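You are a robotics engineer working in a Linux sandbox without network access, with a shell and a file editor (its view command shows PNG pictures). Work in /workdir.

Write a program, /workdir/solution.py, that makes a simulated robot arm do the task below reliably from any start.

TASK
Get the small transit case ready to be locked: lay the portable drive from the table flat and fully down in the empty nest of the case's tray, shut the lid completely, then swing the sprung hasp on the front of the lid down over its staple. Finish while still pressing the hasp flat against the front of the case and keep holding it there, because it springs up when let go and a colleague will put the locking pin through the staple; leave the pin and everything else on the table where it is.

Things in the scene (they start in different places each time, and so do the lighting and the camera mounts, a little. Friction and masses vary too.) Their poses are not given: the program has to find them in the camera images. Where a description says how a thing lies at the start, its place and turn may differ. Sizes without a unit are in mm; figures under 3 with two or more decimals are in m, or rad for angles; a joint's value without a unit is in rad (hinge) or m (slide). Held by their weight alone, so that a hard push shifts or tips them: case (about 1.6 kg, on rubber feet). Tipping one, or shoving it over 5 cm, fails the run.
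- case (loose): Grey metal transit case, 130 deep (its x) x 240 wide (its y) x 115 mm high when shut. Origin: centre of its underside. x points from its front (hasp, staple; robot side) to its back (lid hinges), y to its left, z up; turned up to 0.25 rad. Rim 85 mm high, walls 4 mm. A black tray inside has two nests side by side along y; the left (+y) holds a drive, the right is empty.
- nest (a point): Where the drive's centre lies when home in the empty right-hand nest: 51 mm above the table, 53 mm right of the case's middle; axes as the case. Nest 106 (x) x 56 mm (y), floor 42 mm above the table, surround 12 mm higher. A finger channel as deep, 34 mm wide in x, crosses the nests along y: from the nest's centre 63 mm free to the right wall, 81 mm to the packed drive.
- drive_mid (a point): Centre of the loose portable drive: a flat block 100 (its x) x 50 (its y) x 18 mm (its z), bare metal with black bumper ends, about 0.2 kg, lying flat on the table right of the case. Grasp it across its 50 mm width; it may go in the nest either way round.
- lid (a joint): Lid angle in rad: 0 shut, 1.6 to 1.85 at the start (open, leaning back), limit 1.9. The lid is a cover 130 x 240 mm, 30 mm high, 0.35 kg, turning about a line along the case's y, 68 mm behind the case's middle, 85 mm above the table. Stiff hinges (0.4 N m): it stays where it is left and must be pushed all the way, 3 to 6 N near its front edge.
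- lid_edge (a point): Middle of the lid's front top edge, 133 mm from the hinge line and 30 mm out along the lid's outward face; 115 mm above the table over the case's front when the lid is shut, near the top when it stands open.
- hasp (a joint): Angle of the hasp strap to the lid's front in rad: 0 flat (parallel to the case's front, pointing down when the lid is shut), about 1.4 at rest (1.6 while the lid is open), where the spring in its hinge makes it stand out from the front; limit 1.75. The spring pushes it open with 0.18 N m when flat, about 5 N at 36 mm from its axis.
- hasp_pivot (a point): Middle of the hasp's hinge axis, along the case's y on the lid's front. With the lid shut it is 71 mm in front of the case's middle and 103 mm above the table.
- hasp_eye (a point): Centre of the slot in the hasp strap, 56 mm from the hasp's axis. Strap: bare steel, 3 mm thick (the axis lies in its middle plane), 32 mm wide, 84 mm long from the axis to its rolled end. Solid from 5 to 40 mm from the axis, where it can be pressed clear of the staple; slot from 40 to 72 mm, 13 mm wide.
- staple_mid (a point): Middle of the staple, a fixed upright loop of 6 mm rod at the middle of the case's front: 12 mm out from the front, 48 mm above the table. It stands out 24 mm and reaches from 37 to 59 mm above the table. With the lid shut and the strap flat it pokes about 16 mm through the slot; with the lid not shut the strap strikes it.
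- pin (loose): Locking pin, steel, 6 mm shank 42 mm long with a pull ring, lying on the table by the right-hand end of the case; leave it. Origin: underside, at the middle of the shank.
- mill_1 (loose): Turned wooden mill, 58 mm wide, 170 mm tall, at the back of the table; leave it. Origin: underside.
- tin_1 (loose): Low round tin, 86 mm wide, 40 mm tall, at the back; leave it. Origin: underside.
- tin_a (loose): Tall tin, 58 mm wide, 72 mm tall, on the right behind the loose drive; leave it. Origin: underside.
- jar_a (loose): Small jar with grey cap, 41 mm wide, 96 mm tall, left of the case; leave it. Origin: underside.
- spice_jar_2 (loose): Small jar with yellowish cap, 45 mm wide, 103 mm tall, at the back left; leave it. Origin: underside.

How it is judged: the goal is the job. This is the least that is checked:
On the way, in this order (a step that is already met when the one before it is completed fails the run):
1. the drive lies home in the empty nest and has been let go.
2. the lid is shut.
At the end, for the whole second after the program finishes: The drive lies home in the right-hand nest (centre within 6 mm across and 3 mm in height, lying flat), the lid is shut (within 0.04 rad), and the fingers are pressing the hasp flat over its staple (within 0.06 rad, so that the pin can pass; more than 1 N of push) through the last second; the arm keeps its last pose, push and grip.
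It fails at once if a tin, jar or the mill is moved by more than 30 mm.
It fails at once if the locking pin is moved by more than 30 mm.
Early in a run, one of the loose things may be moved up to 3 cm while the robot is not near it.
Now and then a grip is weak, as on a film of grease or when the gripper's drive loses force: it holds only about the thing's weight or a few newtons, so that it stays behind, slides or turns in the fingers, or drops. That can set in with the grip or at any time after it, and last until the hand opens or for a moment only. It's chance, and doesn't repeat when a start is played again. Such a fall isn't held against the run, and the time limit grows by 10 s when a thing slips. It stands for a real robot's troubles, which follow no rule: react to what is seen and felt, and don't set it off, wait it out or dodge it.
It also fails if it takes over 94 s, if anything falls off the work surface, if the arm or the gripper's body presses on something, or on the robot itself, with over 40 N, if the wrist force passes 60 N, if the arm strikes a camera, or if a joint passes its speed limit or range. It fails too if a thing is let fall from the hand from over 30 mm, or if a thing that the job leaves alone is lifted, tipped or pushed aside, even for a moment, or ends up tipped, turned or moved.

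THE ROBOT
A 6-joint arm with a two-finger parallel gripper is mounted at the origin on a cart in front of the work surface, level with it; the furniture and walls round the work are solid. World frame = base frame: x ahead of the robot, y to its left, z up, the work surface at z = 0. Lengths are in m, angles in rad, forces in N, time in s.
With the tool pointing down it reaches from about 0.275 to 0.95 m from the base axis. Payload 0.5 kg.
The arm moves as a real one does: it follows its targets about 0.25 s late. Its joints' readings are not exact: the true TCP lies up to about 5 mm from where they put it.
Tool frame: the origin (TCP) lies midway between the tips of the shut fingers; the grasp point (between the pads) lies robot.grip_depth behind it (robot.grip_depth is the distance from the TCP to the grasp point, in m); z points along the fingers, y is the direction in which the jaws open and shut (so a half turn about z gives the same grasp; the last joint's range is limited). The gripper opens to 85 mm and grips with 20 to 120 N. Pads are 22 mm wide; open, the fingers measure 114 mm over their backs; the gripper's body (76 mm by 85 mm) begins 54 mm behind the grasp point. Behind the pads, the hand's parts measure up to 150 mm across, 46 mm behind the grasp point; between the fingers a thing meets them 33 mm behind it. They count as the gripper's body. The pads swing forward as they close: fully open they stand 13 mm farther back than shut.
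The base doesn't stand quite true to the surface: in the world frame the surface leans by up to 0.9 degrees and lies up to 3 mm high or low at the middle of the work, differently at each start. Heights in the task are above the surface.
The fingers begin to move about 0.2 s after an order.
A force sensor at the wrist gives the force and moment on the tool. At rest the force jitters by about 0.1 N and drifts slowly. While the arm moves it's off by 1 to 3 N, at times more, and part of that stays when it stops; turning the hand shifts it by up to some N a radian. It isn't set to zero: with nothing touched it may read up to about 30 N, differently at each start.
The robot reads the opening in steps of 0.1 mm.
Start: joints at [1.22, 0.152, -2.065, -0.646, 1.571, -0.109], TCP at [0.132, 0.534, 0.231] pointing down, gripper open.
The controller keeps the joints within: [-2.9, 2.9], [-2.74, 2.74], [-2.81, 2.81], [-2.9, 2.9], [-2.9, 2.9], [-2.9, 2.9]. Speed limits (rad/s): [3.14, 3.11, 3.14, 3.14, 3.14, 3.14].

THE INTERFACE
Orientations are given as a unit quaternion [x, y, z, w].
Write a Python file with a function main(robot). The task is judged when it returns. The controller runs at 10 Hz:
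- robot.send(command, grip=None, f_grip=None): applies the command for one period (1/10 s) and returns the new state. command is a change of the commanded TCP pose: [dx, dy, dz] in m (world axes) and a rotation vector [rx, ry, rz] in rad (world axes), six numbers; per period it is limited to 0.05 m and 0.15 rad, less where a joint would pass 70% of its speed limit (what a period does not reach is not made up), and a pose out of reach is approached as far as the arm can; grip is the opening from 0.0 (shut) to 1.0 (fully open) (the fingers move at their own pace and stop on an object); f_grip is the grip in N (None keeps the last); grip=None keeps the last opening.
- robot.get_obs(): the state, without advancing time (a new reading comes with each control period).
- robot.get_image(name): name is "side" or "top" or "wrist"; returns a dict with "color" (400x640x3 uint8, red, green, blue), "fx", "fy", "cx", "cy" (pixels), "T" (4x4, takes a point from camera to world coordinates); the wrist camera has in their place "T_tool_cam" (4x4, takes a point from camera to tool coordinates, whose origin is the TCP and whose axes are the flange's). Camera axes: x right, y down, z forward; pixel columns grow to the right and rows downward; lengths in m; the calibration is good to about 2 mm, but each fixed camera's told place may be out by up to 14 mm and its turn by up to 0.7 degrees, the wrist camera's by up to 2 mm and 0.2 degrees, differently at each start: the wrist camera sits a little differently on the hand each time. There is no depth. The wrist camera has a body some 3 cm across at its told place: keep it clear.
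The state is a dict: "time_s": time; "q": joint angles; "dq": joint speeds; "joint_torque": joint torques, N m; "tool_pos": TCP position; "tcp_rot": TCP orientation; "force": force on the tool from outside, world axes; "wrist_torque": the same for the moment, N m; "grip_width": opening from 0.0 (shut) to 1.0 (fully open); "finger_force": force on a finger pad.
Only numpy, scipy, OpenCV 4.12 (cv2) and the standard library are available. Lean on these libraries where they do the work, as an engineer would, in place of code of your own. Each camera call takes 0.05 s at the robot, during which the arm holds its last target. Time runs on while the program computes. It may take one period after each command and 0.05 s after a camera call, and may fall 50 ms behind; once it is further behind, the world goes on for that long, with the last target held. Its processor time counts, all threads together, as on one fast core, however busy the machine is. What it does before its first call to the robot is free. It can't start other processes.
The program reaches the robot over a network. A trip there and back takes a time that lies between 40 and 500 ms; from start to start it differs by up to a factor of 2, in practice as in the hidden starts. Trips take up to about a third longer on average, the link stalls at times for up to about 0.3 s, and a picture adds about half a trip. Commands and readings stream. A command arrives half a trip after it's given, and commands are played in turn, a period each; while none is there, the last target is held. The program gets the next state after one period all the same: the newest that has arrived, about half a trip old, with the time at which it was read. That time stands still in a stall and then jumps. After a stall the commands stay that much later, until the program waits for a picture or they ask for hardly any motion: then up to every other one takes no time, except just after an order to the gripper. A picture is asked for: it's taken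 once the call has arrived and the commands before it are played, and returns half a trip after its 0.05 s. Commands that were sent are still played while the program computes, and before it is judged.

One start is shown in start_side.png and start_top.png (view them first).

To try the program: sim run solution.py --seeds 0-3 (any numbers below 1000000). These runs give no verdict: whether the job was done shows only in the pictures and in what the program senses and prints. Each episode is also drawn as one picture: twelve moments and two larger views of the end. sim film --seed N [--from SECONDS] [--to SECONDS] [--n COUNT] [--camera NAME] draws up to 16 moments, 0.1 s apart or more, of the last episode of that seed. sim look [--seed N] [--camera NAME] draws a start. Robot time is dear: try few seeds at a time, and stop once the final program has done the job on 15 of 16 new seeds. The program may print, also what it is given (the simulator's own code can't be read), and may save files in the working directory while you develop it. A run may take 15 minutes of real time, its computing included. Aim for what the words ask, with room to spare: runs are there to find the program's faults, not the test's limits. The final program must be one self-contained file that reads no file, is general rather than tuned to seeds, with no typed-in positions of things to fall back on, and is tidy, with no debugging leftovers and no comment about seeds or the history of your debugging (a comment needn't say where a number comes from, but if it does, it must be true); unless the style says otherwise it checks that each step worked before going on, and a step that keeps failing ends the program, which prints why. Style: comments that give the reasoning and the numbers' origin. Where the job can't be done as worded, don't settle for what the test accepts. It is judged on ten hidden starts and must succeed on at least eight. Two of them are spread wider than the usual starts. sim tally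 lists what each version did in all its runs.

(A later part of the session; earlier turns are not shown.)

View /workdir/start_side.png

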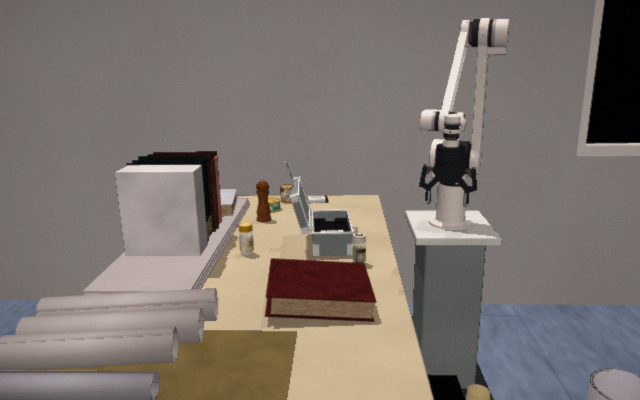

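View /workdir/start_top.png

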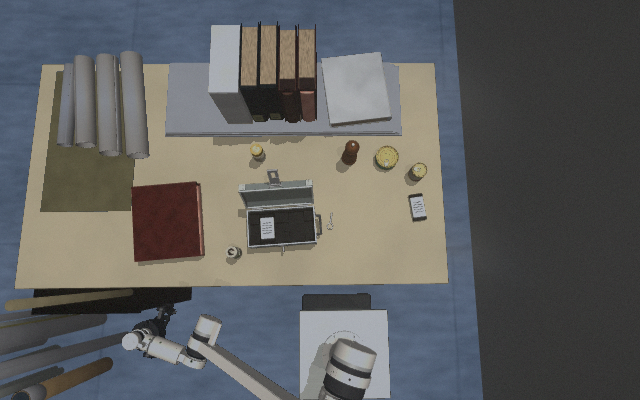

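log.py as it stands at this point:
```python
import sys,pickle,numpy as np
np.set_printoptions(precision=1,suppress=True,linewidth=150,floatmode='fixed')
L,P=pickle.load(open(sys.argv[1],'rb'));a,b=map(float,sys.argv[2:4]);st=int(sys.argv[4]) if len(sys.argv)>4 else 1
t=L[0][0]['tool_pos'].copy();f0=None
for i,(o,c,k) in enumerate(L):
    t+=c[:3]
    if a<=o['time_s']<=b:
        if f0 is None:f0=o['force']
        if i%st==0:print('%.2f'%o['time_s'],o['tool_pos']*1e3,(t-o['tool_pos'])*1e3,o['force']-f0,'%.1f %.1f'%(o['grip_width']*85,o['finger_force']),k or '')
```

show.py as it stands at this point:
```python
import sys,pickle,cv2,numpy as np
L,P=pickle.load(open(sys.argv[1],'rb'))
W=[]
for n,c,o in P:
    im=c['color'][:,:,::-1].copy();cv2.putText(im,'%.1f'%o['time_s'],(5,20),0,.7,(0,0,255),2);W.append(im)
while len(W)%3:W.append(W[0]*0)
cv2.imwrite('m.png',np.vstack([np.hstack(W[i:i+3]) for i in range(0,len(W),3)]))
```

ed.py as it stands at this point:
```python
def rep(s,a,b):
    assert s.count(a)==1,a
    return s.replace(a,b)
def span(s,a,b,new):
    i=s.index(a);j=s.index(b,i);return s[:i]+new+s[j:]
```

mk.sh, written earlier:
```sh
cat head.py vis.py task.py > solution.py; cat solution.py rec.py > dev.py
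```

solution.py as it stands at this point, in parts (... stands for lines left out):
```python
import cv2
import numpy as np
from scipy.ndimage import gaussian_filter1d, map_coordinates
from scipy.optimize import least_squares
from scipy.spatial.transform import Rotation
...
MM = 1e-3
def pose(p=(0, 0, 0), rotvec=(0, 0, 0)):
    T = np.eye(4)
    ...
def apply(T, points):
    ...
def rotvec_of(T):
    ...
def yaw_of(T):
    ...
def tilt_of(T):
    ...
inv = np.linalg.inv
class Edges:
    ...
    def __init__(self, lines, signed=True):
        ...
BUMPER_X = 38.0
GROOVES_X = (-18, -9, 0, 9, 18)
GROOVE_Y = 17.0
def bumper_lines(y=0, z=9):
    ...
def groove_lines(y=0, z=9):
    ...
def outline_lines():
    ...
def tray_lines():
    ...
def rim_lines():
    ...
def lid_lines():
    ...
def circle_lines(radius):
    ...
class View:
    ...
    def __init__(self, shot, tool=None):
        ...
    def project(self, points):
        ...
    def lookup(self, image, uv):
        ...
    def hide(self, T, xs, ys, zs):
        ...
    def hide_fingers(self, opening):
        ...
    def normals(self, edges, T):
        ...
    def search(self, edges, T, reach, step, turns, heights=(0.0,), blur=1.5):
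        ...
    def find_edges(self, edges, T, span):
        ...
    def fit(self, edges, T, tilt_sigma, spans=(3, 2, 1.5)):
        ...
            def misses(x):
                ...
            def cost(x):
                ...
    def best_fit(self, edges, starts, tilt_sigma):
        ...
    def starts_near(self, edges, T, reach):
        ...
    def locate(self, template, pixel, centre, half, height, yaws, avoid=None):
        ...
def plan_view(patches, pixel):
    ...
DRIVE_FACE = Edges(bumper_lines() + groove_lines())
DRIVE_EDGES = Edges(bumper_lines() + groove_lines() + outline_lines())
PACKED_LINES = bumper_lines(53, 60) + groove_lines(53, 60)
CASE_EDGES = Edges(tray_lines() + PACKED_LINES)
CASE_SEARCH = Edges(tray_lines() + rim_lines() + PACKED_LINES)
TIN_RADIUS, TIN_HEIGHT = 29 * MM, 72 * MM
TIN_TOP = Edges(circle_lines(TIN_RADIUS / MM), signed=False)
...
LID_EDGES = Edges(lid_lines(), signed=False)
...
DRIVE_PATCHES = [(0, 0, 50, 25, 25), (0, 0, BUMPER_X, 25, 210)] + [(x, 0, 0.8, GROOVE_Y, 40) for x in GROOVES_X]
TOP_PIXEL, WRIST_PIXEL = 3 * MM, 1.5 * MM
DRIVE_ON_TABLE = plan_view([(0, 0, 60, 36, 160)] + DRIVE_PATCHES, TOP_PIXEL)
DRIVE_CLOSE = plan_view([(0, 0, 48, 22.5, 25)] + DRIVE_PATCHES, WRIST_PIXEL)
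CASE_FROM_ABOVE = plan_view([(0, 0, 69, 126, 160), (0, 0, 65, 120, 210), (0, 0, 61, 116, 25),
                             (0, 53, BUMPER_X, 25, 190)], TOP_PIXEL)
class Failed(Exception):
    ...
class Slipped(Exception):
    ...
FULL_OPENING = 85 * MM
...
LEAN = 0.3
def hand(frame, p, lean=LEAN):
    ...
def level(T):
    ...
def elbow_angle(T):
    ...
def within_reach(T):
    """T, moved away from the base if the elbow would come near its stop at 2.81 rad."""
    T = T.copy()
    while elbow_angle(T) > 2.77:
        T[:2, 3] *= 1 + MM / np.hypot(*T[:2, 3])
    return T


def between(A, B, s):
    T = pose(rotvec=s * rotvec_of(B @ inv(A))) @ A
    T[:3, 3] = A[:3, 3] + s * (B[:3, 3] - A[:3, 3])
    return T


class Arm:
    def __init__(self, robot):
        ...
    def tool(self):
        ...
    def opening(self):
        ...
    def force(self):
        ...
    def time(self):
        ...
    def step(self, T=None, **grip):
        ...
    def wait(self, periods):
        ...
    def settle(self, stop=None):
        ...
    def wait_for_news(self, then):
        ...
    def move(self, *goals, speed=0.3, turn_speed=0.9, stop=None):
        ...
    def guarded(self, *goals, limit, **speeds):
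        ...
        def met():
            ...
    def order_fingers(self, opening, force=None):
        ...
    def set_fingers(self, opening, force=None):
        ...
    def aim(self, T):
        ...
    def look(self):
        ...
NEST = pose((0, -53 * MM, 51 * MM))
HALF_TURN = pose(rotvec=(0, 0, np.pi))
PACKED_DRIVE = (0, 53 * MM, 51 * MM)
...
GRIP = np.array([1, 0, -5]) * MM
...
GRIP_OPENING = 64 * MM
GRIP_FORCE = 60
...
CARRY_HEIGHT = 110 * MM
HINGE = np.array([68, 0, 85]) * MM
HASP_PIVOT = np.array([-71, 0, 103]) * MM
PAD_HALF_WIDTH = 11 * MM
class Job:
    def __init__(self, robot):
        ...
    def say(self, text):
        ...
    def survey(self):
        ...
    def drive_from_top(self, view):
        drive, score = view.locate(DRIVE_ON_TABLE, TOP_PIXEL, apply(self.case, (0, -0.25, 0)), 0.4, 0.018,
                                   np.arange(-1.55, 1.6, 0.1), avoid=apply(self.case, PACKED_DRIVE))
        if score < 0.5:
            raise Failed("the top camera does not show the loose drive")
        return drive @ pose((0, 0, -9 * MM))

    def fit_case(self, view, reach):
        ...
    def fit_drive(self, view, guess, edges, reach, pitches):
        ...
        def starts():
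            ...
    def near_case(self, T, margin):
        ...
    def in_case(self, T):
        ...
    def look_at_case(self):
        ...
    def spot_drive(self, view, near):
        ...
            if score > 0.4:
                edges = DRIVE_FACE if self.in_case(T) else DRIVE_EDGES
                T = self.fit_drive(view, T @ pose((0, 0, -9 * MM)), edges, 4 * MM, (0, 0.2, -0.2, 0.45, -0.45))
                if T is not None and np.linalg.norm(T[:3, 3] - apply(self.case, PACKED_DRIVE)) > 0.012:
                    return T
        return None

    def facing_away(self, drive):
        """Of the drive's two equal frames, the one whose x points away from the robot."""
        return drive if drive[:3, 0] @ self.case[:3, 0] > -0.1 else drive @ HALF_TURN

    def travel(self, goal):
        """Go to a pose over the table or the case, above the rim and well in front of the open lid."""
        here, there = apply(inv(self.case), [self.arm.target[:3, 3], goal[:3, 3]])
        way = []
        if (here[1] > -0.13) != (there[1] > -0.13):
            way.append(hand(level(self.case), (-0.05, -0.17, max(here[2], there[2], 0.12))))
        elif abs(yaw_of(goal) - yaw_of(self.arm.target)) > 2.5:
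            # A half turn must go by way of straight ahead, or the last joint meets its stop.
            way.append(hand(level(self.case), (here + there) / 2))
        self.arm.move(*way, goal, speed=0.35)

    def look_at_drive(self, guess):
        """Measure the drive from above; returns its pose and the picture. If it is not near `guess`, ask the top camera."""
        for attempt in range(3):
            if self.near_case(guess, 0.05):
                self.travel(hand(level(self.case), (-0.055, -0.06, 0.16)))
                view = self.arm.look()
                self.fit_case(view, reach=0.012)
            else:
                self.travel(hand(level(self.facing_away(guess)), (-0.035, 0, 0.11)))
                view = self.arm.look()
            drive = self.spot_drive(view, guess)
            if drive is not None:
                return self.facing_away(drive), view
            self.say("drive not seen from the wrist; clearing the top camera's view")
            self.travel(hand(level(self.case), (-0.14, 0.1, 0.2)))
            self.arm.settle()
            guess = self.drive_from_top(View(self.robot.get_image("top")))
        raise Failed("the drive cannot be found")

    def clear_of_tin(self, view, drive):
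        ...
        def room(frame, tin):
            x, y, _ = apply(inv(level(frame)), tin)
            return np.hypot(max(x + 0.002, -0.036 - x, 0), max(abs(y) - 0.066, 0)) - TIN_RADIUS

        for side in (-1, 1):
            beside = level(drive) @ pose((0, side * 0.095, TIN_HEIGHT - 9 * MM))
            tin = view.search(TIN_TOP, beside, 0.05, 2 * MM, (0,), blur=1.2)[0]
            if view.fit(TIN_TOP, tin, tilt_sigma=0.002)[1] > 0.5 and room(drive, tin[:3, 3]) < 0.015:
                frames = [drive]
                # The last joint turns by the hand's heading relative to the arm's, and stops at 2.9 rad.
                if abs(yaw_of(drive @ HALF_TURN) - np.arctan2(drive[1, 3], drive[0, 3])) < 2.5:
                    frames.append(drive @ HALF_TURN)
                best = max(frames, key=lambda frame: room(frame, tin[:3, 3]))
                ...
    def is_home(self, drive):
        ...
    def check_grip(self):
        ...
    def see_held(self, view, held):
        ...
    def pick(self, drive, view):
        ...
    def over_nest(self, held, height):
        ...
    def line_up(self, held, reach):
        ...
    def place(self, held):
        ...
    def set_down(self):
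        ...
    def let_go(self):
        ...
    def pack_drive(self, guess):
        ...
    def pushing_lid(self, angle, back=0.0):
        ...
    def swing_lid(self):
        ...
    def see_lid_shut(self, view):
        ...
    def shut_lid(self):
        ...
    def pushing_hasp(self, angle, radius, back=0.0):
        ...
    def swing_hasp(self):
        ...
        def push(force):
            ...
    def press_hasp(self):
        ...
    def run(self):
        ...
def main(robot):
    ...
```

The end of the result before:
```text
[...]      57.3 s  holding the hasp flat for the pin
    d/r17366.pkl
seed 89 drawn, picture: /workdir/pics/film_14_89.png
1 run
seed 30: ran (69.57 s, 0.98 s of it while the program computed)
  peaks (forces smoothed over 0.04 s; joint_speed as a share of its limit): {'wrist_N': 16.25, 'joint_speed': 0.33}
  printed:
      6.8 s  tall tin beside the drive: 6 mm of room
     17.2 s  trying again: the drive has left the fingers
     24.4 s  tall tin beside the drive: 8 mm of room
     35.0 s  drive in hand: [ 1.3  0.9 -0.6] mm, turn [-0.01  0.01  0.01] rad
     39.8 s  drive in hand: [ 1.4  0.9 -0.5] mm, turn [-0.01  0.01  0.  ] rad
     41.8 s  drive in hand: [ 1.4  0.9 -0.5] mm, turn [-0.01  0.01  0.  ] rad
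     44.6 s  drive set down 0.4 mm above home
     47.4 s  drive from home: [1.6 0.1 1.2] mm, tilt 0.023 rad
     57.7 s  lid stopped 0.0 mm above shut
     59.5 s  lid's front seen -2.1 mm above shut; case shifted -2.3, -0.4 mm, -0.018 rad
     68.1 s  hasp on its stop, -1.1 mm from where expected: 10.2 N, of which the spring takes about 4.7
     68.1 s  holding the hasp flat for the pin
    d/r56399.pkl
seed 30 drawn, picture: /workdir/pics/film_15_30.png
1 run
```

```bash
cd /workdir; python3 log.py d/r17366.pkl 13.5 17; python3 log.py d/r56399.pkl 15 17.5; python3 log.py d/r56399.pkl 51.5 58 2; python3 show.py d/r17366.pkl; cp m.png m2.png; python3 show.py d/r56399.pkl
```

View /workdir/m2.png

View /workdir/m.png

```text
13.57 [ 586.1 -247.8    3.6] [-0.4 -1.0 -1.0] [0.0 0.0 0.0] 64.0 0.0 {'grip': 0.0, 'f_grip': 60}
13.68 [ 586.1 -247.8    3.5] [-0.5 -1.0 -0.9] [-0.1 -0.1 -0.0] 64.0 0.0 
13.77 [ 586.1 -247.8    3.4] [-0.4 -1.0 -0.8] [ 0.1 -0.2 -0.2] 62.6 0.0 
13.87 [ 586.3 -248.1    3.7] [-0.7 -0.7 -1.2] [-4.3  4.3 16.8] 48.7 34.6 
13.97 [ 586.9 -248.4    4.0] [-1.2 -0.4 -1.5] [-0.1 -0.3 -0.2] 47.9 64.2 
14.07 [ 586.9 -248.4    4.0] [-1.2 -0.4 -1.5] [-0.3 -0.2 -0.3] 47.9 64.2 
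14.18 [ 586.9 -248.4    4.0] [-1.2 -0.4  0.5] [-0.1 -0.2 -0.4] 47.9 64.2 
14.28 [ 586.8 -248.4    4.0] [-1.2 -0.4  4.5] [ 0.4 -0.2  0.8] 47.9 64.3 
14.37 [ 586.7 -248.4    4.0] [-1.1 -0.4 10.6] [ 1.2 -0.5  4.2] 47.9 64.6 
14.47 [ 586.3 -248.2    4.0] [-0.7 -0.6 14.6] [ 0.9 -0.5  1.5] 47.9 64.4 
14.57 [ 585.6 -247.9    6.1] [ 0.1 -0.9 14.4] [ 0.6  0.2 -3.9] 47.9 64.0 
14.67 [ 586.8 -248.7   12.3] [-1.2 -0.1  8.2] [-0.1 -0.2 -1.3] 47.9 64.0 
14.78 [ 587.0 -248.8   17.7] [-1.4  0.0  2.8] [-0.2  0.3 -0.9] 47.9 64.0 
14.87 [ 586.6 -248.7   19.8] [-1.0 -0.1  0.7] [ 0.1 -0.2 -1.4] 47.9 64.0 
14.97 [ 586.1 -248.5   20.5] [-0.5 -0.3  0.1] [ 0.1  0.2 -2.0] 47.9 64.0 
15.07 [ 585.9 -248.4   20.6] [-0.2 -0.4 -0.1] [ 0.2 -0.1 -1.7] 47.9 64.0 
15.33 [ 585.8 -248.3   21.0] [-0.2 -0.5  9.4] [ 0.3 -0.4 -2.1] 47.9 64.0 
15.42 [ 585.7 -248.3   21.3] [-0.0 -0.5 29.1] [ 0.6 -0.1 -2.7] 47.9 64.0 
15.53 [ 585.0 -248.0   25.5] [ 0.6 -0.8 54.7] [ 1.3 -0.3 -3.9] 47.9 64.0 
15.62 [ 585.0 -247.9   36.1] [ 0.1 -0.3 72.3] [ 1.0  0.0 -4.5] 47.9 64.0 
15.72 [ 585.4 -248.1   55.9] [-10.9   9.4  52.4] [-1.6 -0.2 -4.7] 47.9 64.0 
15.82 [ 585.9 -248.3   80.4] [-21.8  19.2  28.0] [ 0.6  1.4 -0.5] 47.9 64.0 
15.93 [ 582.6 -246.9  100.0] [-29.1  27.3   8.4] [ 0.9 -0.6 -0.8] 47.9 64.0 
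16.02 [ 575.0 -242.1  105.5] [-31.9  32.0   2.9] [-1.1  0.7  0.2] 47.9 64.0 
16.12 [ 564.2 -233.1  107.9] [-31.7  32.6   0.5] [ 0.2 -1.1 -2.4] 47.9 64.0 
16.23 [ 554.5 -224.3  108.9] [-32.5  33.4  -0.4] [ 1.1 -0.6 -1.7] 49.1 23.0 
16.32 [ 544.6 -215.1  109.3] [-33.0  33.8  -0.9] [-0.0 -2.5 -1.9] 49.2 14.0 
16.42 [ 535.5 -206.7  109.9] [-34.5  34.9  -1.4] [ 1.2 -0.4 -0.1] 39.8 0.0 
16.52 [ 524.4 -196.4  110.1] [-23.4  24.6  -1.6] [-1.7  0.7  0.3] 22.8 0.0 
16.62 [ 514.1 -187.0  110.0] [-13.0  15.3  -1.5] [-0.1 -0.8 -1.1] 6.7 0.0 
16.73 [ 505.9 -180.0  109.8] [-4.9  8.3 -1.3] [ 0.1 -0.6  0.7] 0.0 0.0 
16.83 [ 502.9 -177.0  110.1] [-1.9  5.2 -1.6] [-0.3  0.4 -0.5] 0.0 0.0 
16.93 [ 502.1 -174.9  110.0] [-1.0  3.1 -1.6] [ 0.9 -0.3 -0.4] 0.0 0.0 
15.11 [ 654.8 -301.5   13.2] [-0.1 -1.1 -5.3] [0.0 0.0 0.0] 58.0 0.0 
15.20 [ 654.7 -301.5   11.9] [-0.0 -1.1 -5.4] [ 0.1 -0.5 -0.5] 58.0 0.0 
15.30 [ 654.7 -301.4   10.4] [-0.0 -1.2 -4.9] [-0.0 -0.4 -0.4] 58.0 0.0 
15.41 [ 654.6 -301.4    8.8] [ 0.1 -1.2 -3.8] [-0.2 -0.0 -0.3] 58.0 0.0 
15.50 [ 654.6 -301.4    7.5] [ 0.1 -1.3 -2.5] [-0.4 -0.1 -0.9] 58.0 0.0 
15.61 [ 654.5 -301.3    6.4] [ 0.2 -1.3 -1.3] [-0.0 -0.5 -0.5] 58.0 0.0 
15.70 [ 654.5 -301.3    5.8] [ 0.2 -1.3 -0.7] [ 0.0  0.3 -0.3] 58.0 0.0 
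15.81 [ 654.5 -301.3    5.5] [ 0.2 -1.3 -0.4] [-0.0 -0.1 -0.3] 58.0 0.0 
15.90 [ 654.5 -301.3    5.4] [ 0.2 -1.3 -0.4] [ 0.4 -0.3 -0.3] 58.0 0.0 {'grip': 0.0, 'f_grip': 60}
16.00 [ 654.5 -301.3    5.4] [ 0.2 -1.3 -0.3] [-0.0 -0.0 -0.2] 58.0 0.0 
16.11 [ 654.5 -301.3    5.3] [ 0.2 -1.3 -0.3] [-0.0 -0.1 -0.4] 58.0 0.0 
16.18 [ 654.7 -301.4    5.5] [ 0.0 -1.2 -0.5] [-3.9  2.2 15.9] 48.8 35.1 
16.31 [ 655.2 -301.7    5.8] [-0.5 -0.9 -0.7] [ 0.2 -0.2 -0.1] 48.1 65.5 
16.39 [ 655.2 -301.7    5.8] [-0.5 -0.9 -0.7] [ 0.3 -0.4 -0.3] 48.1 65.5 
16.51 [ 655.2 -301.7    5.7] [-0.5 -0.9  1.4] [-0.4 -0.2 -0.1] 49.5 8.2 
16.60 [ 655.2 -301.7    5.7] [-0.5 -0.9  5.4] [ 0.3 -0.2 -0.7] 49.6 6.9 
16.70 [ 655.1 -301.9    5.7] [-0.4 -0.7 11.4] [ 0.6  0.1 -0.5] 49.6 6.9 
16.81 [ 654.7 -301.9    5.5] [ 0.0 -0.7 15.5] [ 0.9 -0.5  0.4] 49.6 6.8 
16.89 [ 653.8 -301.5    6.5] [ 0.9 -1.2 16.6] [-0.0 -0.0 -1.0] 49.6 6.6 
17.00 [ 654.2 -301.8   12.4] [ 0.5 -0.8 10.7] [-0.6 -0.1 -0.6] 49.6 4.3 
17.09 [ 654.9 -302.2   17.8] [-0.2 -0.4  5.2] [ 0.1 -0.8 -0.8] 48.8 5.4 
17.20 [ 655.3 -302.5   21.8] [-0.6 -0.2  1.3] [-0.1 -0.5 -0.4] 34.0 0.0 
17.31 [ 655.2 -302.4   23.0] [-0.5 -0.2  0.0] [-0.2 -0.1 -0.3] 16.7 0.0 
17.39 [ 655.1 -302.4   23.3] [-0.4 -0.3 -0.2] [ 0.2  0.1 -0.2] 3.3 0.0 
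51.53 [721.0  50.1 190.4] [-0.2 -0.3 -1.6] [0.0 0.0 0.0] 0.0 0.0 
51.73 [721.1  50.2 190.0] [-2.5 -0.5 -1.2] [-0.1  0.3 -0.3] 0.0 0.0 
51.92 [720.4  50.3 189.2] [-13.1  -1.2   0.4] [0.2 0.3 0.1] 0.0 0.0 
52.13 [713.3  50.4 185.1] [-18.3  -1.9  10.2] [-0.5  0.5 -0.3] 0.0 0.0 
52.33 [703.3  50.6 191.6] [-21.1  -2.7   8.2] [-0.5 -0.0  0.5] 0.0 0.0 
52.53 [690.6  50.8 197.7] [-21.6  -3.6   5.4] [-0.3 -0.8  0.3] 0.0 0.0 
52.73 [678.2  49.3 201.5] [-22.7  -2.8   3.4] [ 3.0  1.1 -1.7] 0.0 1.5 
52.93 [665.1  47.8 204.2] [-23.2  -2.0   1.3] [ 2.7  1.2 -2.0] 0.0 1.5 
53.13 [651.8  47.0 206.0] [-23.5  -2.0  -1.0] [ 3.0  1.9 -1.1] 0.0 1.6 
53.33 [638.4  46.5 206.6] [-23.6  -2.2  -3.9] [3.3 2.2 1.0] 0.0 1.8 
53.53 [625.2  45.8 206.0] [-23.5  -2.2  -6.8] [2.8 2.6 2.3] 0.0 1.9 
53.73 [611.8  44.6 203.3] [-22.7  -1.7  -9.2] [0.8 2.2 5.5] 0.0 2.0 
53.92 [599.5  43.7 198.9] [-22.3  -1.4 -11.3] [1.0 1.6 4.4] 0.0 1.8 
54.13 [585.6  42.9 192.4] [-19.6  -1.2 -12.5] [ 0.9 -0.2  4.2] 0.0 1.6 
54.33 [574.2  42.4 185.5] [-18.4  -1.3 -14.8] [0.2 1.5 4.4] 0.0 1.5 
54.52 [563.7  41.9 177.8] [-17.1  -1.2 -17.1] [-0.2  0.9  3.7] 0.0 1.3 
54.73 [553.5  41.3 170.3] [-14.8  -1.1 -20.7] [0.1 0.9 0.4] 0.0 0.7 
54.92 [545.5  40.9 160.4] [-13.4  -1.1 -22.7] [-1.3  0.2  2.9] -0.0 1.1 
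55.12 [537.1  40.5 147.0] [-10.3  -1.0 -21.8] [-1.0  0.9  2.5] -0.0 0.9 
55.32 [531.2  40.2 135.3] [ -6.5  -0.9 -16.5] [-1.6  0.2  1.8] -0.0 0.8 
55.52 [526.5  39.9 124.1] [-1.8 -0.6 -5.4] [-1.0 -0.0  1.5] -0.0 0.5 
55.73 [525.2  39.8 120.3] [-0.5 -0.5 -1.6] [-0.7  0.3  1.0] -0.0 0.4 
55.92 [525.0  39.8 119.9] [-0.4 -0.5 -1.3] [-0.9  0.5  0.8] -0.0 0.4 
56.13 [524.9  39.8 119.6] [-0.4 -0.5 -1.8] [-0.8  0.5  0.7] -0.0 0.4 
56.33 [524.8  39.8 119.1] [-0.3 -0.5 -2.3] [-0.9  0.2  0.6] -0.0 0.4 
56.53 [524.7  39.8 118.2] [-0.3 -0.5 -2.3] [-1.2  0.8  0.9] -0.0 0.4 
56.73 [524.6  39.8 117.2] [-0.3 -0.5 -2.4] [-0.8 -0.1  0.8] 0.0 0.4 
56.92 [524.5  39.7 116.3] [-0.3 -0.5 -2.4] [-1.0  0.0  0.4] 0.0 0.4 
57.12 [524.4  39.7 115.4] [-0.3 -0.5 -2.4] [-1.0 -0.2  0.9] 0.0 0.4 
57.33 [524.5  39.7 114.6] [-0.5 -0.5 -2.7] [-3.6 -0.1  5.1] -0.0 2.6 
57.53 [524.6  39.7 114.4] [-0.7 -0.1  1.0] [-8.1 -0.3 11.9] -0.0 6.0 
57.73 [524.6  39.7 114.4] [-0.7 -0.1  1.1] [-8.3 -0.2 12.4] -0.0 6.2 
57.92 [524.5  39.7 114.4] [-0.5 -0.1 20.6] [-4.8 -0.1 10.8] -0.0 5.5
```

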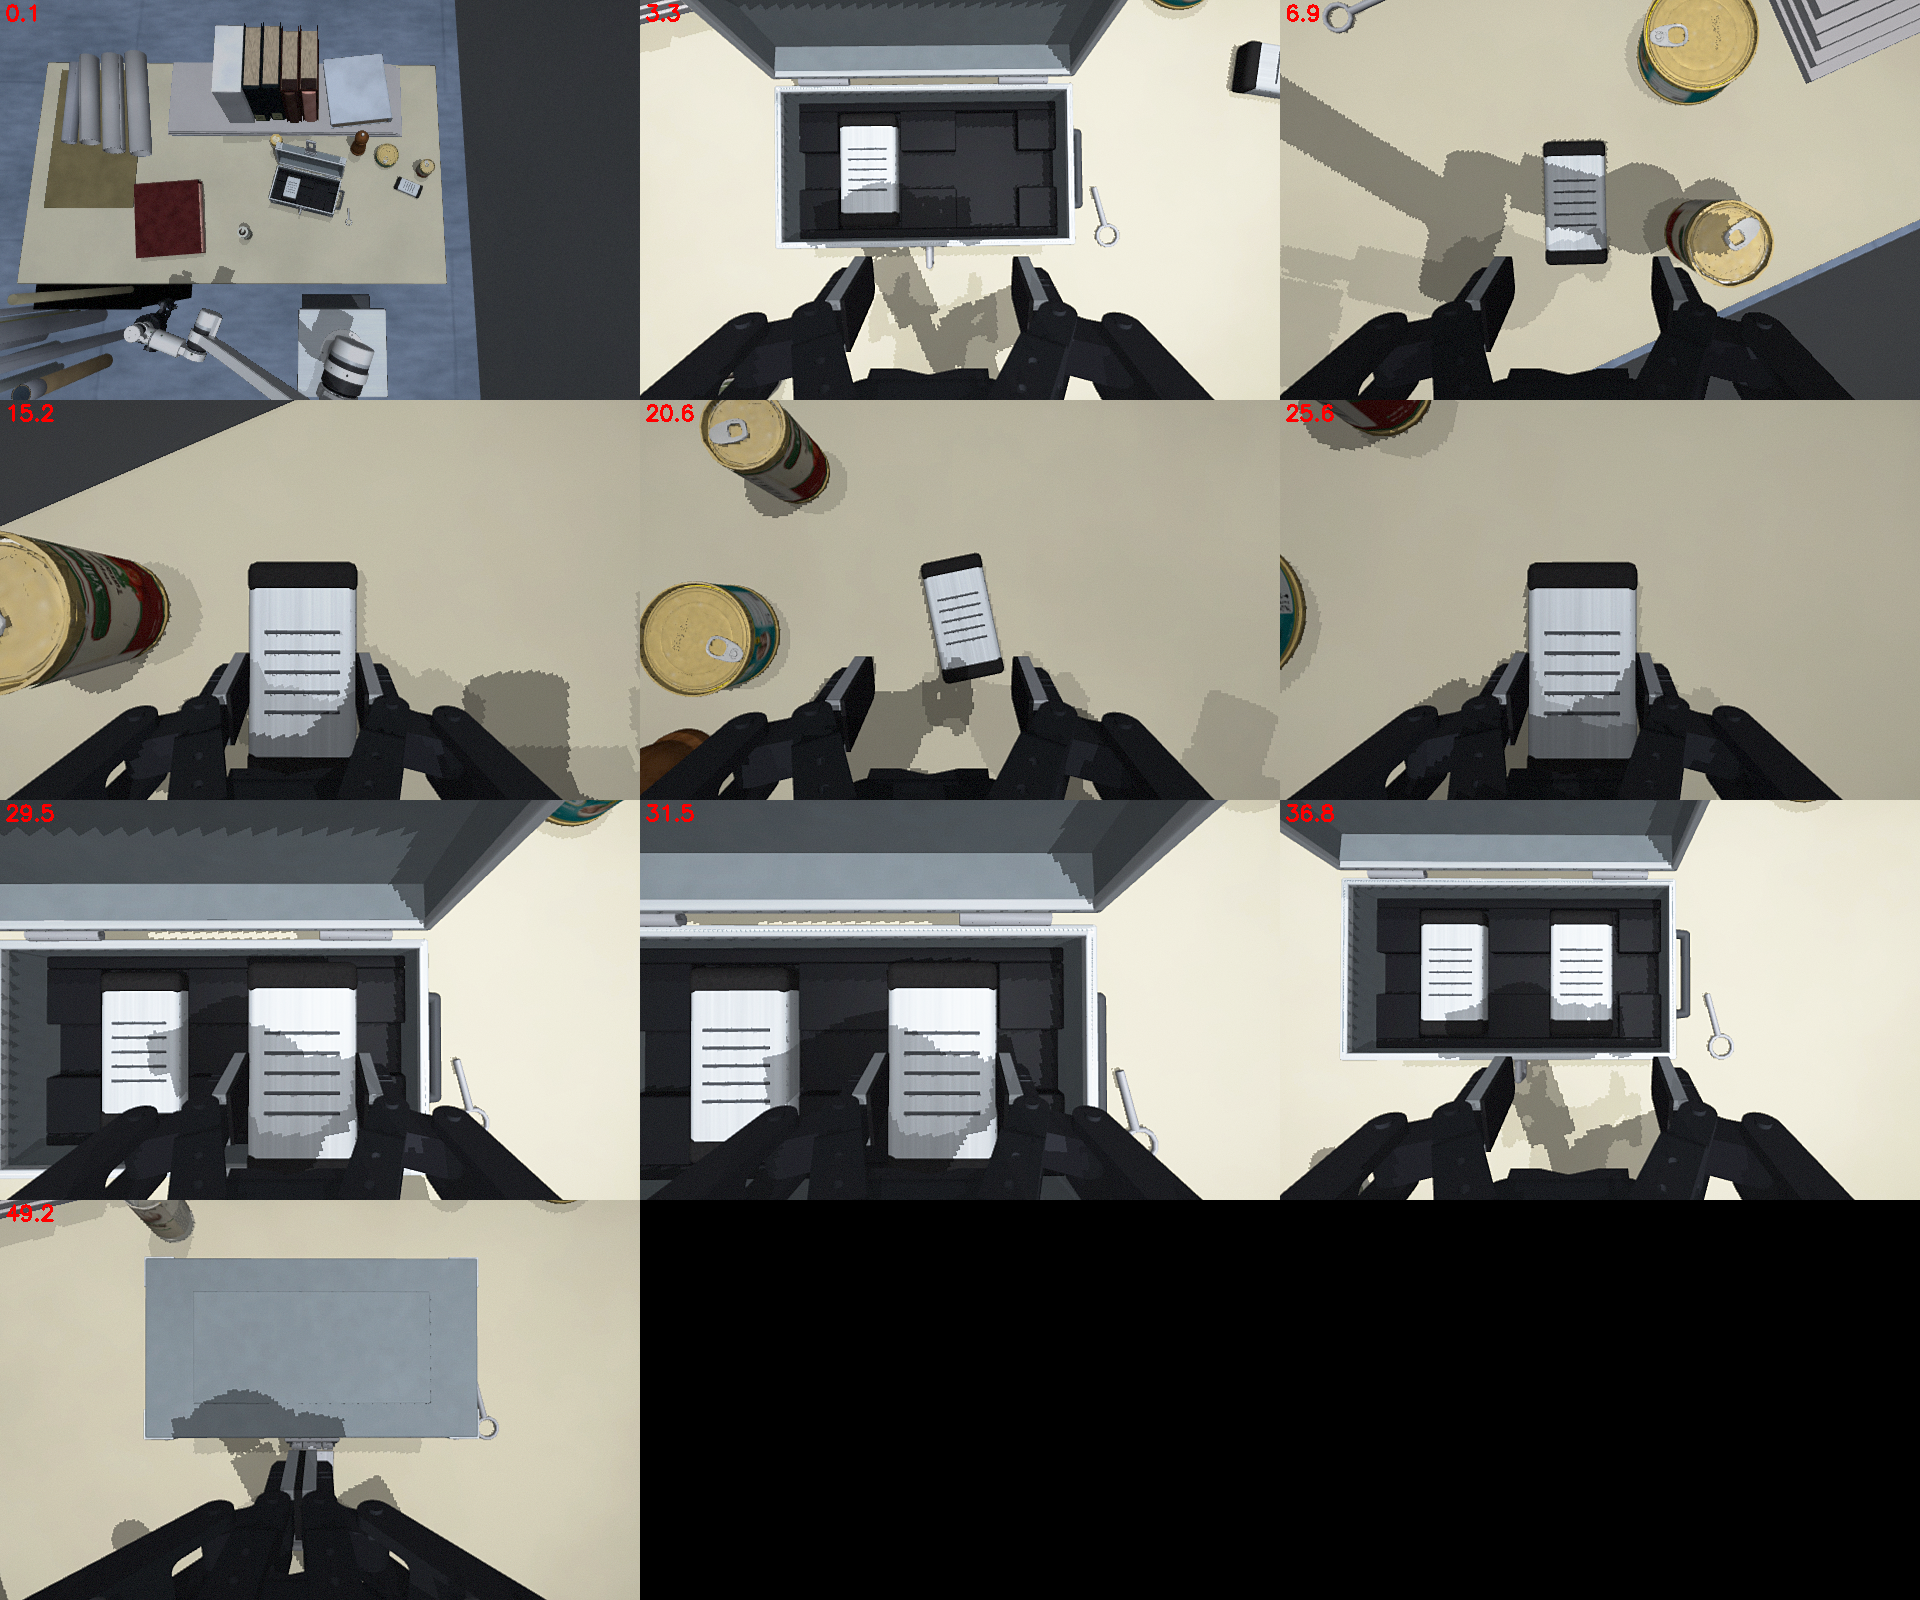

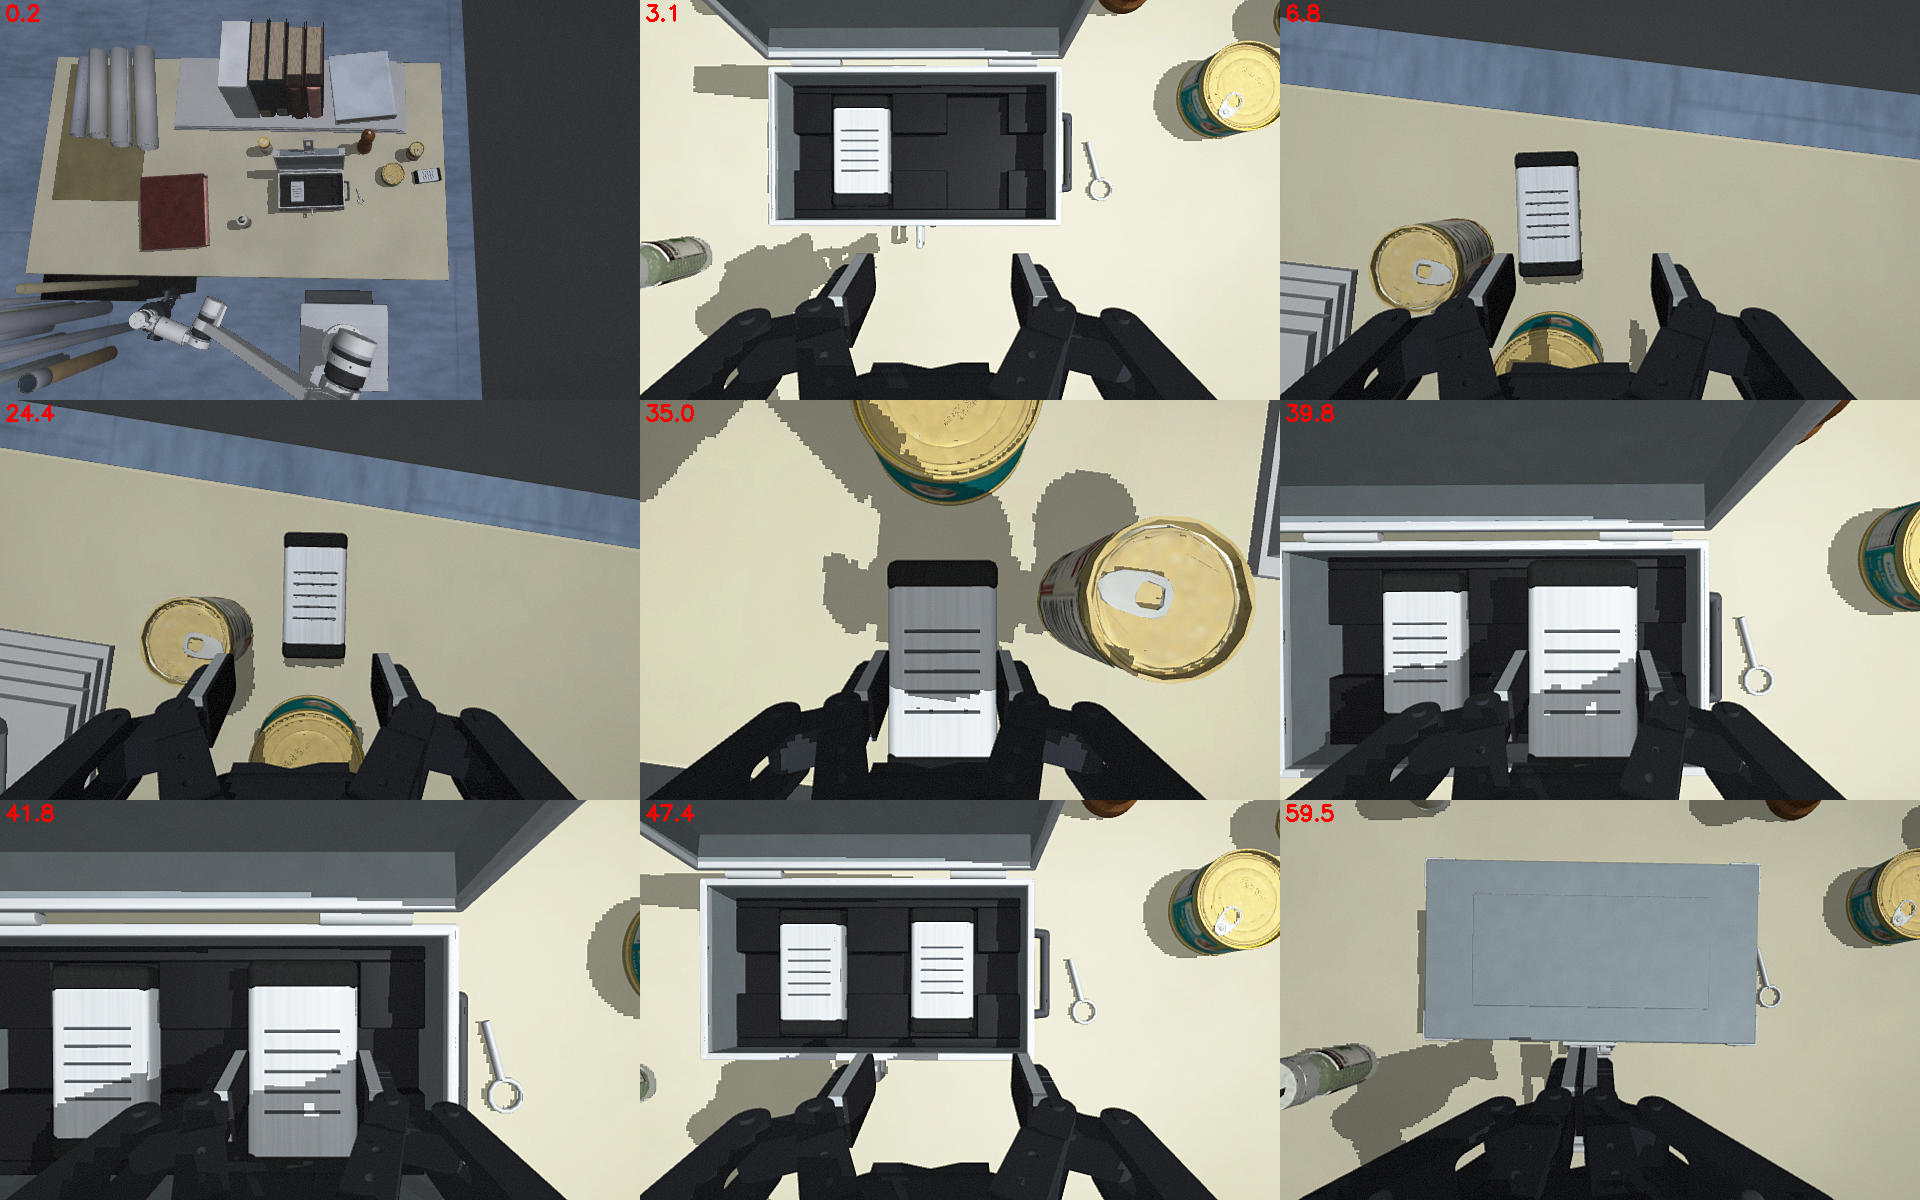

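```bash
cd /workdir; python3 - <<'E'
from ed import *
s=open('task.py').read()
s=span(s,'    def facing_away(','    def travel(','''    def heading_like(self, drive, other):
        """Of the drive's two equal frames, the one that points more like `other`, if the hand can turn that far."""
        frames = sorted((drive, drive @ HALF_TURN), key=lambda frame: -frame[:3, 0] @ other[:3, 0])
        return frames[0] if can_turn_to(frames[0]) else frames[1]

''')
s=rep(s,"hand(level(self.facing_away(guess)), (","hand(level(guess), (")
s=rep(s,"return self.facing_away(drive), view","return self.heading_like(drive, self.case if self.near_case(drive, 0.1) else view.tool), view")
s=rep(s,"        return drive @ pose((0, 0, -9 * MM))","        return self.heading_like(drive @ pose((0, 0, -9 * MM)), self.case)")
s=span(s,'                frames = [drive]\n','                best = max','''                frames = [frame for frame in (drive, drive @ HALF_TURN) if can_turn_to(frame)]
''')
s=rep(s,'def between(','''def can_turn_to(T):
    """The last joint turns by about the hand's heading less the arm's, and stops at 2.9 rad."""
    return abs(yaw_of(T) - np.arctan2(T[1, 3], T[0, 3])) < 2.5


def between(''')
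open('task.py','w').write(s)
E
sh mk.sh
inj(){ (cat dev.py; echo "DROP=lambda p: $2") > inj.py; sim run inj.py --seeds $1; }
inj 5 "p[1]>-.075 and p[2]>.08"; inj 6 "p[1]>-.07 and p[0]>-.11"; inj 7 "p[1]>-.07 and p[0]>-.07"
```

```text
seed 5: ran (38.21 s, 0.86 s of it while the program computed)
  peaks (forces smoothed over 0.04 s; joint_speed as a share of its limit): {'wrist_N': 20.88, 'joint_speed': 0.31}
  printed:
     10.8 s  drive in hand: [ 0.3  0.3 -0.9] mm, turn [-0.01 -0.01  0.  ] rad
    inject 12.9083
     13.5 s  trying again: the drive has left the fingers
     17.1 s  drive from home: [-1.1 -1.6 -0.4] mm, tilt 0.004 rad
     27.8 s  lid stopped -2.2 mm above shut
     29.6 s  lid's front seen -1.3 mm above shut; case shifted 0.1, -1.0 mm, 0.001 rad
     36.8 s  hasp on its stop, 1.7 mm from where expected: 13.6 N, of which the spring takes about 5.6
     36.8 s  holding the hasp flat for the pin
    d/r20336.pkl
seed 5 drawn, picture: /workdir/pics/film_16_5.png
1 run
seed 6: ran (55.5 s, 1.37 s of it while the program computed)
  peaks (forces smoothed over 0.04 s; joint_speed as a share of its limit): {'wrist_N': 17.42, 'joint_speed': 0.3}
  printed:
     11.3 s  drive in hand: [ 0.5  0.2 -0.7] mm, turn [-0.01  0.01 -0.  ] rad
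    inject 14.1167
     14.9 s  trying again: the drive has left the fingers
     18.4 s  drive from home: [-2.3  1.5  6.5] mm, tilt 0.121 rad
     25.2 s  drive in hand: [ 0.3  0.3 -0.1] mm, turn [ 0.01  0.14 -0.  ] rad
     26.5 s  drive in hand: [ 0.3  0.3 -0.2] mm, turn [ 0.01  0.14 -0.  ] rad
     28.7 s  drive in hand: [ 0.3  0.3 -0.1] mm, turn [ 0.01  0.14 -0.  ] rad
     30.8 s  drive set down 4.5 mm above home
     33.7 s  drive from home: [-0.2  1.6  0.8] mm, tilt 0.024 rad
     44.5 s  lid stopped -2.4 mm above shut
     46.2 s  lid's front seen -0.9 mm above shut; case shifted 0.5, 0.0 mm, -0.000 rad
     54.1 s  hasp on its stop, -1.1 mm from where expected: 10.0 N, of which the spring takes about 5.9
     54.1 s  holding the hasp flat for the pin
    d/r9484.pkl
seed 6 drawn, picture: /workdir/pics/film_17_6.png
1 run
seed 7: ran (39.7 s, 0.54 s of it while the program computed)
  peaks (forces smoothed over 0.04 s; joint_speed as a share of its limit): {'wrist_N': 20.87, 'joint_speed': 0.42}
  printed:
     11.2 s  drive in hand: [ 0.   1.6 -1.3] mm, turn [ 0.02 -0.01  0.01] rad
    inject 13.8
     14.5 s  trying again: the drive has left the fingers
     18.1 s  drive from home: [-1.5 -1.2  0.6] mm, tilt 0.017 rad
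     28.9 s  lid stopped -2.4 mm above shut
     30.8 s  lid's front seen -0.9 mm above shut; case shifted 0.1, -0.8 mm, 0.001 rad
     38.3 s  hasp on its stop, -0.5 mm from where expected: 13.0 N, of which the spring takes about 5.3
     38.3 s  holding the hasp flat for the pin
    d/r2345.pkl
seed 7 drawn, picture: /workdir/pics/film_18_7.png
1 run
```

```bash
cd /workdir; inj(){ (cat dev.py; echo "DROP=lambda p: $2") > inj.py; sim run inj.py --seeds $1; }
inj 8 "p[1]>-.125 and p[2]>.08"; inj 9 "p[1]>-.17 and p[2]>.08"
python3 - <<'E'
import glob,pickle,numpy as np
from scipy.spatial.transform import Rotation as R
np.set_printoptions(precision=1,suppress=True,linewidth=250,floatmode='fixed')
for f in sorted(glob.glob('d/r*.pkl')):
    L,P=pickle.load(open(f,'rb'))
    d=R.from_quat(L[-1][0]['tcp_rot']).as_matrix()[:,0]*[1,1,0];d/=np.linalg.norm(d)
    F=np.array([-o['force']@d for o,_,_ in L[-42:]]);print(f[3:8],F-F[:3].mean())
E
```

```text
seed 8: ran (36.91 s, 2.54 s of it while the program computed)
  peaks (forces smoothed over 0.04 s; joint_speed as a share of its limit): {'wrist_N': 6.9, 'joint_speed': 0.29}
  printed:
     10.5 s  trying again: the drive has left the fingers
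     19.1 s  drive in hand: [ 0.4  1.6 -1.4] mm, turn [-0.    0.01 -0.  ] rad
    inject 20.7583
     21.4 s  trying again: the drive has left the fingers
     25.4 s  drive not seen from the wrist; clearing the top camera's view
     29.5 s  drive not seen from the wrist; clearing the top camera's view
     33.4 s  drive not seen from the wrist; clearing the top camera's view
     35.4 s  giving up: the drive cannot be found
    d/r28002.pkl
seed 8 drawn, picture: /workdir/pics/film_19_8.png
1 run
seed 9: ran (29.52 s, 3.17 s of it while the program computed)
  peaks (forces smoothed over 0.04 s; joint_speed as a share of its limit): {'wrist_N': 5.51, 'joint_speed': 0.26}
  printed:
     10.6 s  drive in hand: [-0.1  0.1 -1.1] mm, turn [-0. -0. -0.] rad
    inject 12.275
     13.0 s  trying again: the drive has left the fingers
     16.9 s  drive not seen from the wrist; clearing the top camera's view
     21.3 s  drive not seen from the wrist; clearing the top camera's view
     25.7 s  drive not seen from the wrist; clearing the top camera's view
     28.0 s  giving up: the drive cannot be found
    d/r54572.pkl
seed 9 drawn, picture: /workdir/pics/film_20_9.png
1 run
17366 [-0.2  0.1  0.1 -0.3  0.3 -0.2 -0.1 -0.1 -0.1 -0.4 -0.4 -0.3 -0.1 -0.4 -0.2 -0.6 -0.0 -0.1 -0.2 -0.1  0.4  0.2 -0.0  0.3  0.1  0.0  0.6  0.4  0.3  0.6  0.6  0.5  0.5  2.6  4.0  5.4  6.1  6.1  6.3  6.2  6.2  6.2]
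20336 [-0.1  0.0  0.1  0.8  1.3  1.1  1.6  2.9  4.1  4.6  4.8  5.1  5.4  5.2  5.1  5.4  5.3  5.3  4.9  4.6  5.2  5.1  5.3  5.6  5.3  5.5  5.6  6.1  5.5  6.2  6.0  6.2  7.5  8.6  9.8 11.0 12.1 12.9 13.1 13.1 13.4 13.2]
2345. [-0.5 -0.1  0.6  1.2  1.5  2.0  2.7  2.7  3.4  3.2  3.6  3.7  3.3  3.4  3.5  3.4  3.5  3.4  3.6  3.3  3.5  3.4  3.6  3.9  4.3  4.1  4.3  4.1  4.0  4.3  4.5  4.5  4.4  6.3  7.8  9.7 10.6 10.9 10.9 11.1 11.1 11.2]
28002 [ 0.4  0.2 -0.6 -1.2  0.2 -1.4 -0.2 -0.4  0.1 -0.1 -0.1 -0.4 -0.3 -0.2 -1.2 -0.0 -1.0 -1.6  0.4 -1.1 -0.9 -0.9 -0.3 -0.4 -0.4 -0.3 -0.3 -0.2 -0.0 -0.0 -0.4 -1.6 -1.7 -1.4 -0.2 -0.6  0.2  0.1 -0.4  0.4 -0.3 -0.0]
35127 [ 0.5 -0.4 -0.1  0.3  0.7  0.8  1.3  1.4  1.3  1.5  1.6  1.6  1.4  1.5  1.3  1.2  1.4  1.5  1.8  1.3  1.5  1.8  1.7  1.8  1.8  2.0  2.3  2.2  2.5  2.6  2.4  2.3  3.8  5.2  6.7  7.9  8.3  6.4  6.4  6.8  6.8  6.8]
40489 [-0.7  0.2  0.5  1.4  1.9  2.8  2.6  2.7  2.7  2.6  2.8  2.8  2.7  2.8  2.8  2.6  2.7  2.8  2.6  2.6  3.1  2.9  3.4  3.3  3.2  3.5  3.8  4.0  4.0  4.1  3.9  3.7  4.5  5.6  7.2  8.5 10.0 10.3 10.8 10.9 11.0 10.7]
52672 [-0.1  0.0  0.0  0.1  0.2  0.5  0.2  0.5  0.6  2.8  3.6  6.2  6.6  6.9  7.1  7.2  6.8  7.3  7.0  6.9  7.1  7.0  7.1  7.0  7.2  7.2  7.8  9.1 11.1 12.0  8.8  8.9  8.3  8.7  8.6  8.5  8.5  8.5  8.6  8.4  8.5  8.5]
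54572 [ 1.2  0.1 -1.3  0.4  1.5 -0.3 -0.6 -0.2 -0.4 -0.5 -0.5 -0.4  0.3 -0.8 -0.5 -0.4 -1.6  0.8  0.4 -0.9 -0.6 -0.3 -0.2 -0.2 -0.4 -0.4 -0.2 -0.3 -0.4  0.1 -0.4 -1.5 -2.1 -0.1 -0.0 -0.2 -0.9  0.0 -0.2 -0.2 -0.1  0.1]
56399 [-0.3  0.1  0.2  0.3  0.0  0.3  0.2  0.2  0.4  0.0 -0.2 -0.2  0.5  0.5  0.7  0.8  0.6  0.2  0.6  0.8  0.8  0.3  0.8  0.8  0.7  0.8  1.3  0.9  1.1  1.1  1.4  1.3  1.3  3.1  3.7  5.1  6.2  6.9  6.8  7.0  4.8  4.4]
63407 [-0.2 -0.0  0.2  0.2  0.2  0.5  0.1  0.3  0.3  0.2  0.5  0.4 -0.1  0.2 -0.0  0.2  0.1 -0.2 -0.4  0.3 -0.1  0.2  0.3 -0.1  0.5  0.4  0.1  0.4  0.4  0.7  0.7  1.1  1.0  3.4  4.9  6.2  7.9  8.1  8.8  9.1  8.9  9.0]
78030 [-0.3 -0.2  0.6 -0.0  0.7  0.7  0.7  0.9  0.8  1.0  0.8  1.0  0.7  0.6  0.8  1.1  1.0  1.1  1.3  1.4  1.4  1.3  1.2  1.5  1.3  1.7  1.5  1.9  1.8  1.7  1.5  1.9  3.3  4.8  6.1  6.7  7.8  7.9  8.0  8.2  8.2  8.1]
9484. [-0.7 -0.1  0.7  1.1  1.0  1.1  0.7  1.0  0.9  1.0  1.2  0.8  1.1  0.8  0.7  0.9  1.0  0.8  0.8  0.7  1.1  1.2  1.1  1.1  1.4  1.2  1.3  1.7  1.5  1.9  1.7  1.7  3.3  4.2  6.0  4.8  4.9  4.7  5.1  4.9  4.9  5.1]
```

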